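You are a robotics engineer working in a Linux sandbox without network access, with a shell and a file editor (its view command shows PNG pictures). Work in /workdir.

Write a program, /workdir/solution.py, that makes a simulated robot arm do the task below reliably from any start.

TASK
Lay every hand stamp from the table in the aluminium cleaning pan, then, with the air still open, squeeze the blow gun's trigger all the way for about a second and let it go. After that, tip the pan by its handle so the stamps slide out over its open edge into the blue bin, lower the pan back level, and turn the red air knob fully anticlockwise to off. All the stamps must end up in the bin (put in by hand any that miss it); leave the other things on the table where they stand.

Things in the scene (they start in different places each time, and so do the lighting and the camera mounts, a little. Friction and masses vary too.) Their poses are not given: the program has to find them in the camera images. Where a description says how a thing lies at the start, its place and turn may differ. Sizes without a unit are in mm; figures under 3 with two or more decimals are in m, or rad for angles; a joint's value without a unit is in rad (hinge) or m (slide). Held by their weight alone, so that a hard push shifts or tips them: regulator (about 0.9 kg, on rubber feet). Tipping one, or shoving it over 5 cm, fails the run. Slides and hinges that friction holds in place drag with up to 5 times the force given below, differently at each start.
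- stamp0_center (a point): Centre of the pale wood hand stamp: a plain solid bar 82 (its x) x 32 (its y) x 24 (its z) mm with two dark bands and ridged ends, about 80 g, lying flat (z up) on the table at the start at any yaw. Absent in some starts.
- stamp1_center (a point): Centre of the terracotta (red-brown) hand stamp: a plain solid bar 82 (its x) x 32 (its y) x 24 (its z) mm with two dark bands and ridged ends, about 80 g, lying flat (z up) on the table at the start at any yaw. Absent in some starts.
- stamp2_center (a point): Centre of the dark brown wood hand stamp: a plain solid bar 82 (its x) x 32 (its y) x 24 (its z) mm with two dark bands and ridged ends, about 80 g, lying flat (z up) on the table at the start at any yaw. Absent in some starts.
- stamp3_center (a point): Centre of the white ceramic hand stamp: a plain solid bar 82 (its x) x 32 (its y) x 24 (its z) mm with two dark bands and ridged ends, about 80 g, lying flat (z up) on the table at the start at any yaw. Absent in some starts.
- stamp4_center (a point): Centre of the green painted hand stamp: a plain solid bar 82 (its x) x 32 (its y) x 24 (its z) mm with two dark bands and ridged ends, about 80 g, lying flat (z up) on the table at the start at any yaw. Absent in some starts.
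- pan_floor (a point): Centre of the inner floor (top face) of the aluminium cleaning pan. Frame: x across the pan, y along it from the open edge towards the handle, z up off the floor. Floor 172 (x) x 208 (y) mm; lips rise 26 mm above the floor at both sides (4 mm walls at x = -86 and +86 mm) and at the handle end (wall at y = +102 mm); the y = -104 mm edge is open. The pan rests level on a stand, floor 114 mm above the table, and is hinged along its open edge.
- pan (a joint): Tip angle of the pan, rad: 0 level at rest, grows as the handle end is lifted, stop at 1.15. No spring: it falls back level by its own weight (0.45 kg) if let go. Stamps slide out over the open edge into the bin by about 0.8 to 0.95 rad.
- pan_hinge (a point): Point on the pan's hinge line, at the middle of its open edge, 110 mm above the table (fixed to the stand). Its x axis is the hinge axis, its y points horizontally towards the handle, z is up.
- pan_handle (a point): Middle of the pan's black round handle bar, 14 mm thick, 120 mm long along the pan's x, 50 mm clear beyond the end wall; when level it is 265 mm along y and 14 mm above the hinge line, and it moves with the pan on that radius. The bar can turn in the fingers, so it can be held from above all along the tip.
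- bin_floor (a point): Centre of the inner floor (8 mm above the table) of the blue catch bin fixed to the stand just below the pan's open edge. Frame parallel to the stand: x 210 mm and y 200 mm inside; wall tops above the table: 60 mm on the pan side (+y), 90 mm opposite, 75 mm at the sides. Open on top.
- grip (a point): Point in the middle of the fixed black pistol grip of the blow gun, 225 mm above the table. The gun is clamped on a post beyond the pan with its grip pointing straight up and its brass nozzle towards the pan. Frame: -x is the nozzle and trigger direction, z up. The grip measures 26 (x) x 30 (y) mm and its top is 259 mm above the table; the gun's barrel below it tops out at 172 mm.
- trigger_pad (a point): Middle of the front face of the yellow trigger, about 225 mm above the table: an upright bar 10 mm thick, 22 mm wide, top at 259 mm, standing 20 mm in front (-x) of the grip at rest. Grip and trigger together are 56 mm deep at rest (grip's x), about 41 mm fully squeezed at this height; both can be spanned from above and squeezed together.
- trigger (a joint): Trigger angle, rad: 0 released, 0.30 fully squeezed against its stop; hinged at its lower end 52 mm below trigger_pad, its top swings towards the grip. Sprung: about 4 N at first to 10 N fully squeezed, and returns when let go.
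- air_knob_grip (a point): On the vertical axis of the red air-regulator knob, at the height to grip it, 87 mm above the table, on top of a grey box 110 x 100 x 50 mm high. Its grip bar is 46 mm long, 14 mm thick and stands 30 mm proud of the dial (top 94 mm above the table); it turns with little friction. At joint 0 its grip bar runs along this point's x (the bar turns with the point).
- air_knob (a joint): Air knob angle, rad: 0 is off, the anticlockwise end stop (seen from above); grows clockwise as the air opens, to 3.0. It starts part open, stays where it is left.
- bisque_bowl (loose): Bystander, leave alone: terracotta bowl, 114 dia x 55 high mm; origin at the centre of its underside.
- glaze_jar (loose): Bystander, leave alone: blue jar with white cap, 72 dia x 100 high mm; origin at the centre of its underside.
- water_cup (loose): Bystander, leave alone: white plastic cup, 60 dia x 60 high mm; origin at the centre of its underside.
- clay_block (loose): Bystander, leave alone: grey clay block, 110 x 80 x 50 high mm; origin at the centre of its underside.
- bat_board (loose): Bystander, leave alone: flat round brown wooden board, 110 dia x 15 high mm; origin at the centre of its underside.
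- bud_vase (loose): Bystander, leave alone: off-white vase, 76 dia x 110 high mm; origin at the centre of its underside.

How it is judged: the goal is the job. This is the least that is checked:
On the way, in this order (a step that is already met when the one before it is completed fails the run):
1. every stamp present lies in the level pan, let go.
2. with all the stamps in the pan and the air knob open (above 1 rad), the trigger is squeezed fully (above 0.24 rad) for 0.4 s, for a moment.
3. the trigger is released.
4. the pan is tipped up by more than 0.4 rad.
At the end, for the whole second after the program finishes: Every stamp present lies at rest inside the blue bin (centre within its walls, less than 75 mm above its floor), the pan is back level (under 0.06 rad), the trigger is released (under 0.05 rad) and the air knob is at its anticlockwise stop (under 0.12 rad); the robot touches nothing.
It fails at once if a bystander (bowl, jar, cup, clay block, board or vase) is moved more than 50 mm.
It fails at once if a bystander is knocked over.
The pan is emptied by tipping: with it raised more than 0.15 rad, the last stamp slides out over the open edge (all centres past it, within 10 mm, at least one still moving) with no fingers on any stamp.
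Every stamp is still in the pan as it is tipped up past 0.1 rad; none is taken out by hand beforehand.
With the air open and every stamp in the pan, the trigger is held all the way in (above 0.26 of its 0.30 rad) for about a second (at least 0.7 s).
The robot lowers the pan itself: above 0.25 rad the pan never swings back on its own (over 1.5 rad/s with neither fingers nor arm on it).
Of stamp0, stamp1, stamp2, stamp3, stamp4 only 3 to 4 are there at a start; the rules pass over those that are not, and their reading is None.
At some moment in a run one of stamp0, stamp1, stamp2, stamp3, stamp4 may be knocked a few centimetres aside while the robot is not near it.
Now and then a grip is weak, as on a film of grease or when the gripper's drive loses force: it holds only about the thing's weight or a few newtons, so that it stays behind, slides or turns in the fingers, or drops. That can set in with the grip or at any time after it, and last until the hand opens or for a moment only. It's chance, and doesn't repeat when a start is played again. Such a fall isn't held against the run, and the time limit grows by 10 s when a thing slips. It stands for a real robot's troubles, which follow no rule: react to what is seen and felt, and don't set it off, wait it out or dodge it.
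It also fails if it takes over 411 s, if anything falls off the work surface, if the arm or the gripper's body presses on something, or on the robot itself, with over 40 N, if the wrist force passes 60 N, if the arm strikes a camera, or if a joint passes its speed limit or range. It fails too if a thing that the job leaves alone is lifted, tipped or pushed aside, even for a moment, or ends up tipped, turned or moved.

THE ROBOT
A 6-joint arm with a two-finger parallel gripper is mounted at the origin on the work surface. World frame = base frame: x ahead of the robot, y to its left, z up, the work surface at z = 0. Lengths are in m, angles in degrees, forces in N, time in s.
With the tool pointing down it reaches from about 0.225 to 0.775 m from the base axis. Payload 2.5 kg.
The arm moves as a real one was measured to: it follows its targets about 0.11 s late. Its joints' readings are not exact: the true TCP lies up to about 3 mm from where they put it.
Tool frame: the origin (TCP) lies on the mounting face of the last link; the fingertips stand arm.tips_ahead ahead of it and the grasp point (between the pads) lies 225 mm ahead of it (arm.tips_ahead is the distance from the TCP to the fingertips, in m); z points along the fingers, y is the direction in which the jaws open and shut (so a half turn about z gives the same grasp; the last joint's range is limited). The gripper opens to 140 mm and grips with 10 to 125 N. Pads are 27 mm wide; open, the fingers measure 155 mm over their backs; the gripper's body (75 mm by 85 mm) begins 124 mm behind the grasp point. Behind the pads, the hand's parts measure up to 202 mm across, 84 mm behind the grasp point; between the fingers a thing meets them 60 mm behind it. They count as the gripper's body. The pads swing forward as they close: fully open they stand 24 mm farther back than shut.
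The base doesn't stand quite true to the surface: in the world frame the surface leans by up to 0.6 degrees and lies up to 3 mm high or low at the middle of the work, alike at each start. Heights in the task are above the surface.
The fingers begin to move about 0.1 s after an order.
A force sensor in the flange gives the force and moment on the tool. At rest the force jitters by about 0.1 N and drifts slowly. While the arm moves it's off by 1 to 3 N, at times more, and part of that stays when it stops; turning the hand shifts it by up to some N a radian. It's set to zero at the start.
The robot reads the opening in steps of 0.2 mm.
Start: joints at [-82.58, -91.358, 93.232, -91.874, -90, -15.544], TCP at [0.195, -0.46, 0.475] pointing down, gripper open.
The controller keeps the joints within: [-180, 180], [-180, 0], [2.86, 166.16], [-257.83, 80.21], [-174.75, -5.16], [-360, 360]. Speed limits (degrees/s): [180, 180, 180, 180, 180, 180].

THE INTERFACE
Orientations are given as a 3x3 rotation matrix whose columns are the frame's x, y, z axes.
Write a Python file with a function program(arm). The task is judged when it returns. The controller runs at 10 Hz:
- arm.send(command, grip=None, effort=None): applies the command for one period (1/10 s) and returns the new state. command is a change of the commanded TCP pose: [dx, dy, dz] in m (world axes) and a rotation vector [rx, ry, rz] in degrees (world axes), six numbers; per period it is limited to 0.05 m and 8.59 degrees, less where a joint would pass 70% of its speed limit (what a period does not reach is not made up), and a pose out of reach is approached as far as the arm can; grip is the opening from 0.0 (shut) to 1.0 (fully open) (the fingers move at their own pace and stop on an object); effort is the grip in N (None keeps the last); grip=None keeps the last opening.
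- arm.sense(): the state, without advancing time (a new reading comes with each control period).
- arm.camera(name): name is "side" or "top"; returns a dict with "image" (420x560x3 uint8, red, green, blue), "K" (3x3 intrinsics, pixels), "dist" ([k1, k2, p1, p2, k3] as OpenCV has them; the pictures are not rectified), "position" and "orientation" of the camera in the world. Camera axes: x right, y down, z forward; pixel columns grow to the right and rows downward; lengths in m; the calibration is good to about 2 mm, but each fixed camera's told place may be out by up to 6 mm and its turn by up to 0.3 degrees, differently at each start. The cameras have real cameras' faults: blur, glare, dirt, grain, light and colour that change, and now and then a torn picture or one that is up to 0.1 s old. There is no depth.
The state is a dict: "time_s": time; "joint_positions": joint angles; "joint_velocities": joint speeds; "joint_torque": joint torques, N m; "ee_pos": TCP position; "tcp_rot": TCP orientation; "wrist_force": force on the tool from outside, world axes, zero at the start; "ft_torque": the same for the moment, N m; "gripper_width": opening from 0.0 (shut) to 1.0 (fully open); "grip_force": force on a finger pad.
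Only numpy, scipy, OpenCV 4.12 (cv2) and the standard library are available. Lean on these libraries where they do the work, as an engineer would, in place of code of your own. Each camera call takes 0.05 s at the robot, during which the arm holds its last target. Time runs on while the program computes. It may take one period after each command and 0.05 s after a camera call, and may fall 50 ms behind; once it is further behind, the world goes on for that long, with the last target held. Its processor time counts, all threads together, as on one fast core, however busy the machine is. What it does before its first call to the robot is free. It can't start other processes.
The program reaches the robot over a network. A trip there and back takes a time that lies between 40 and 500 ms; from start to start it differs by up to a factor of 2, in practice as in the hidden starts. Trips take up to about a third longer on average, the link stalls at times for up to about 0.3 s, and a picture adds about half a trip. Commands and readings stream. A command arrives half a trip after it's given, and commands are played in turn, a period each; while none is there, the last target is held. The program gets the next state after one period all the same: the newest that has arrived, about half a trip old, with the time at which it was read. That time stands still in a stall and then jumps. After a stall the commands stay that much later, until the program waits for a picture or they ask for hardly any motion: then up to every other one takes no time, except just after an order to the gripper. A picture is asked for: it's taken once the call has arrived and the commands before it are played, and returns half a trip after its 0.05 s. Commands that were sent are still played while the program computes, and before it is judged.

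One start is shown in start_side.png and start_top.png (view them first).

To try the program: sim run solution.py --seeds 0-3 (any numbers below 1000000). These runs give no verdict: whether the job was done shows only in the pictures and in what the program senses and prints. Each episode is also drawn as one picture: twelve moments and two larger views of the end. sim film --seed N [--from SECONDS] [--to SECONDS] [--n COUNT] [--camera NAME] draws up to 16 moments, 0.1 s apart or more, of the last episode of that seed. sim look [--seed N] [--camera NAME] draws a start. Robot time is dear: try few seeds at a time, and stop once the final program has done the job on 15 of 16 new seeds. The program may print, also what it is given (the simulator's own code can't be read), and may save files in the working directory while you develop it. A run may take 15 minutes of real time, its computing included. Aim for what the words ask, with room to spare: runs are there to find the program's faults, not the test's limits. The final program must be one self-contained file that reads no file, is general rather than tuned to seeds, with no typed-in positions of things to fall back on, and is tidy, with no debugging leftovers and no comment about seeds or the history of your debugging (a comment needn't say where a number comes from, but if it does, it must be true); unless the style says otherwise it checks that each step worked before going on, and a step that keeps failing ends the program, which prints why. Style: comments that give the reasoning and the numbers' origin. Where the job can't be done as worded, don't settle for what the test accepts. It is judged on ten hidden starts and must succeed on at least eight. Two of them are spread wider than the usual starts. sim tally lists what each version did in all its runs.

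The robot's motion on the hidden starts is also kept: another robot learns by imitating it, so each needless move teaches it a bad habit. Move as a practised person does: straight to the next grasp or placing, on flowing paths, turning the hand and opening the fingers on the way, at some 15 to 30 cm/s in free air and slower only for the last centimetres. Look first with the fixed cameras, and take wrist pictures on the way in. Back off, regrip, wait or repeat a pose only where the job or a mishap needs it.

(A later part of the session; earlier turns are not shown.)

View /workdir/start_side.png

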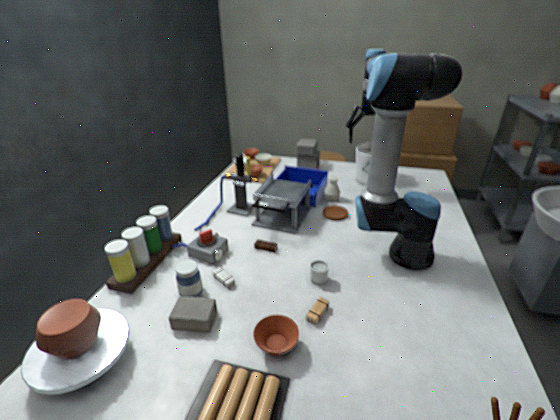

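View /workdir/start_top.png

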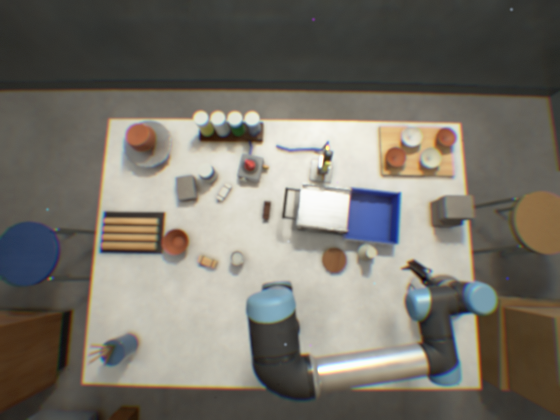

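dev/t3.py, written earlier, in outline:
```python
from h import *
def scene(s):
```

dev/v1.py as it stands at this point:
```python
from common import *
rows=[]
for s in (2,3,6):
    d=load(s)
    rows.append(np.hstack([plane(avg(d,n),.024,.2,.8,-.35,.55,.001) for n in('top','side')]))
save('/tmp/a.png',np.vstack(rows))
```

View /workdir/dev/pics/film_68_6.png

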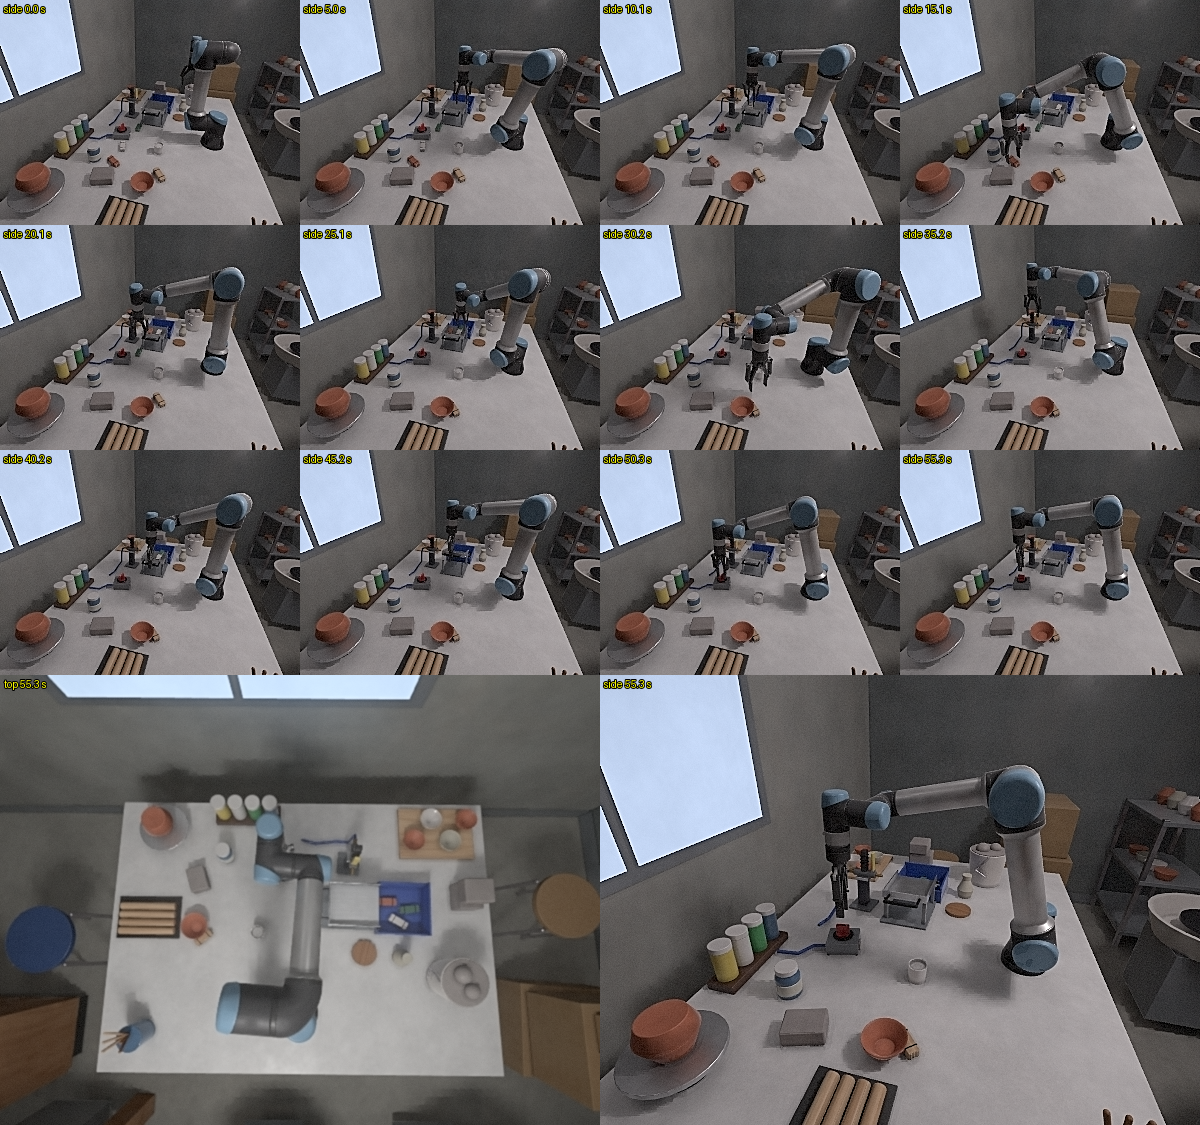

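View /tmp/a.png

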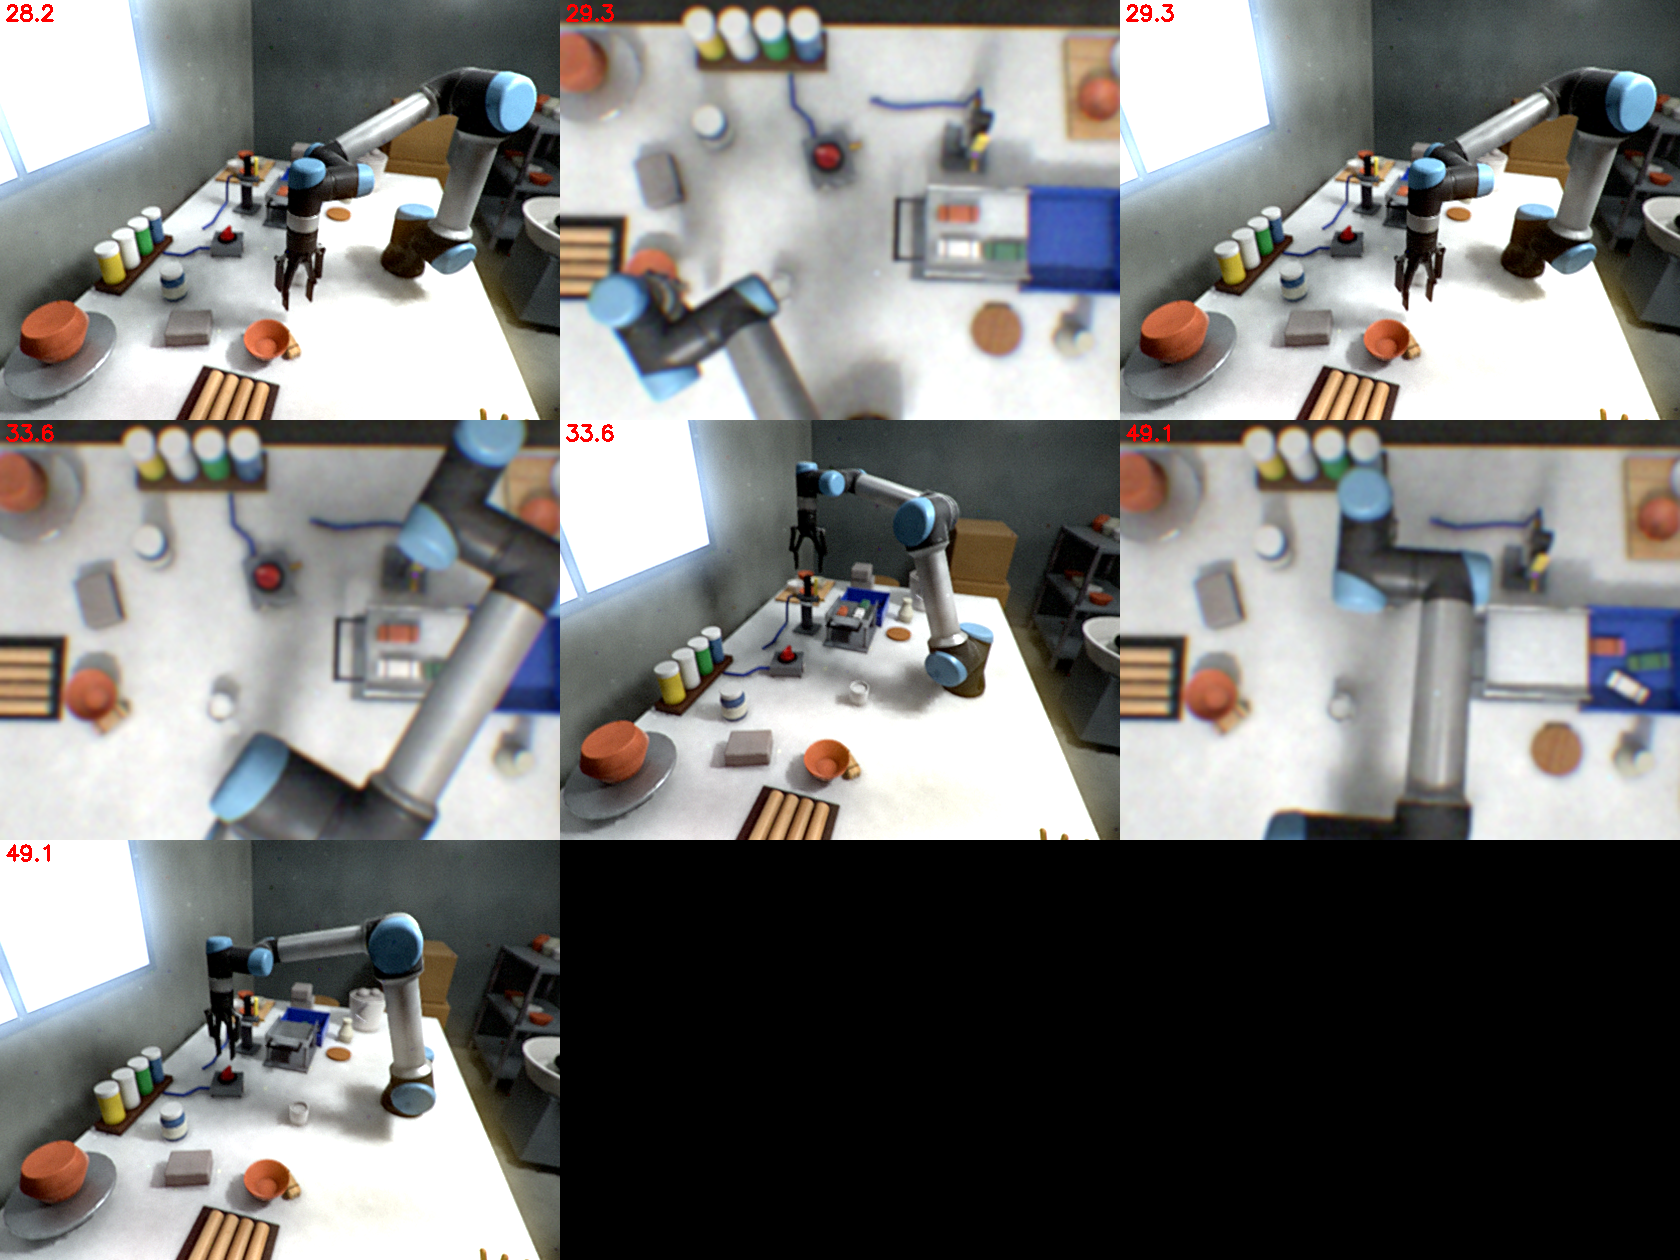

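```bash
cd /workdir/dev; cat > rp.py <<'E'
from t3 import *
def replay(seed):
    """scene from the captured start, and the pictures of the last run"""
    L=pickle.load(open(f'/workdir/data/run_{seed}.pkl','rb')); cams={}
    for n,d in L['cams'].items():
        c=S.Camera.__new__(S.Camera); c.__dict__.update(d); c.eye=c.told_eye.copy(); cams[n]=c
    def pics(k):
        t,pose,op,st,P=L['pics'][k]; out=[]
        for n,im,eye in P:
            p=S.Picture.__new__(S.Picture); p.camera=cams[n]; p.image=im.astype(np.float32); p.robot=[*S.hand_things(pose,op),S.arm_thing(st['joint_positions'])]; out.append(p)
        return out
    sc=S.Scene(*pics(0))
    return L,sc,pics
E
cat > t14.py <<'E'
from rp import *
L,sc,pics=replay(6); print([round(p[0],1) for p in L['pics']]); ims=[]
for k in (0,6):
  for p in pics(k):
    uv=p.camera.project(np.r_[.3,.42,0.02]).astype(int); w=30 if p.camera.name=='top' else 50; c=(uv[0]-w,uv[0]+w,uv[1]-w,uv[1]+w)
    ims+=[np.vstack([draw(S,p,[],c,210/w),draw(S,p,sc.fixtures,c,210/w)])]
save('/tmp/a.png',np.hstack(ims)); print(sc.fixtures[3].pose)
P=pics(6); masks=[p.hidden(sc.fixtures,.004) for p in P]
for p,m in zip(P,masks):
    M=S.Match(p,S.STAMP,[.29,.41,2.3],0.,m); print(M.visible); M.refine(rounds=10); print(M.pose,M.visible,S.stamp_likeness(p,m,M),M.explained())
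E
python3 t14.py
```

View /tmp/a.png

```text
[1.3, 6.9, 14.3, 21.0, 28.2, 29.3, 33.6, 49.1]
[0.36  0.462 0.   ]
1.0
[0.276 0.401 2.304] 1.0 -7.078028136488974 0.15210845637937875
0.928
[0.29  0.409 2.306] 0.928 -5.984353457708979 0.31922588220720655
```

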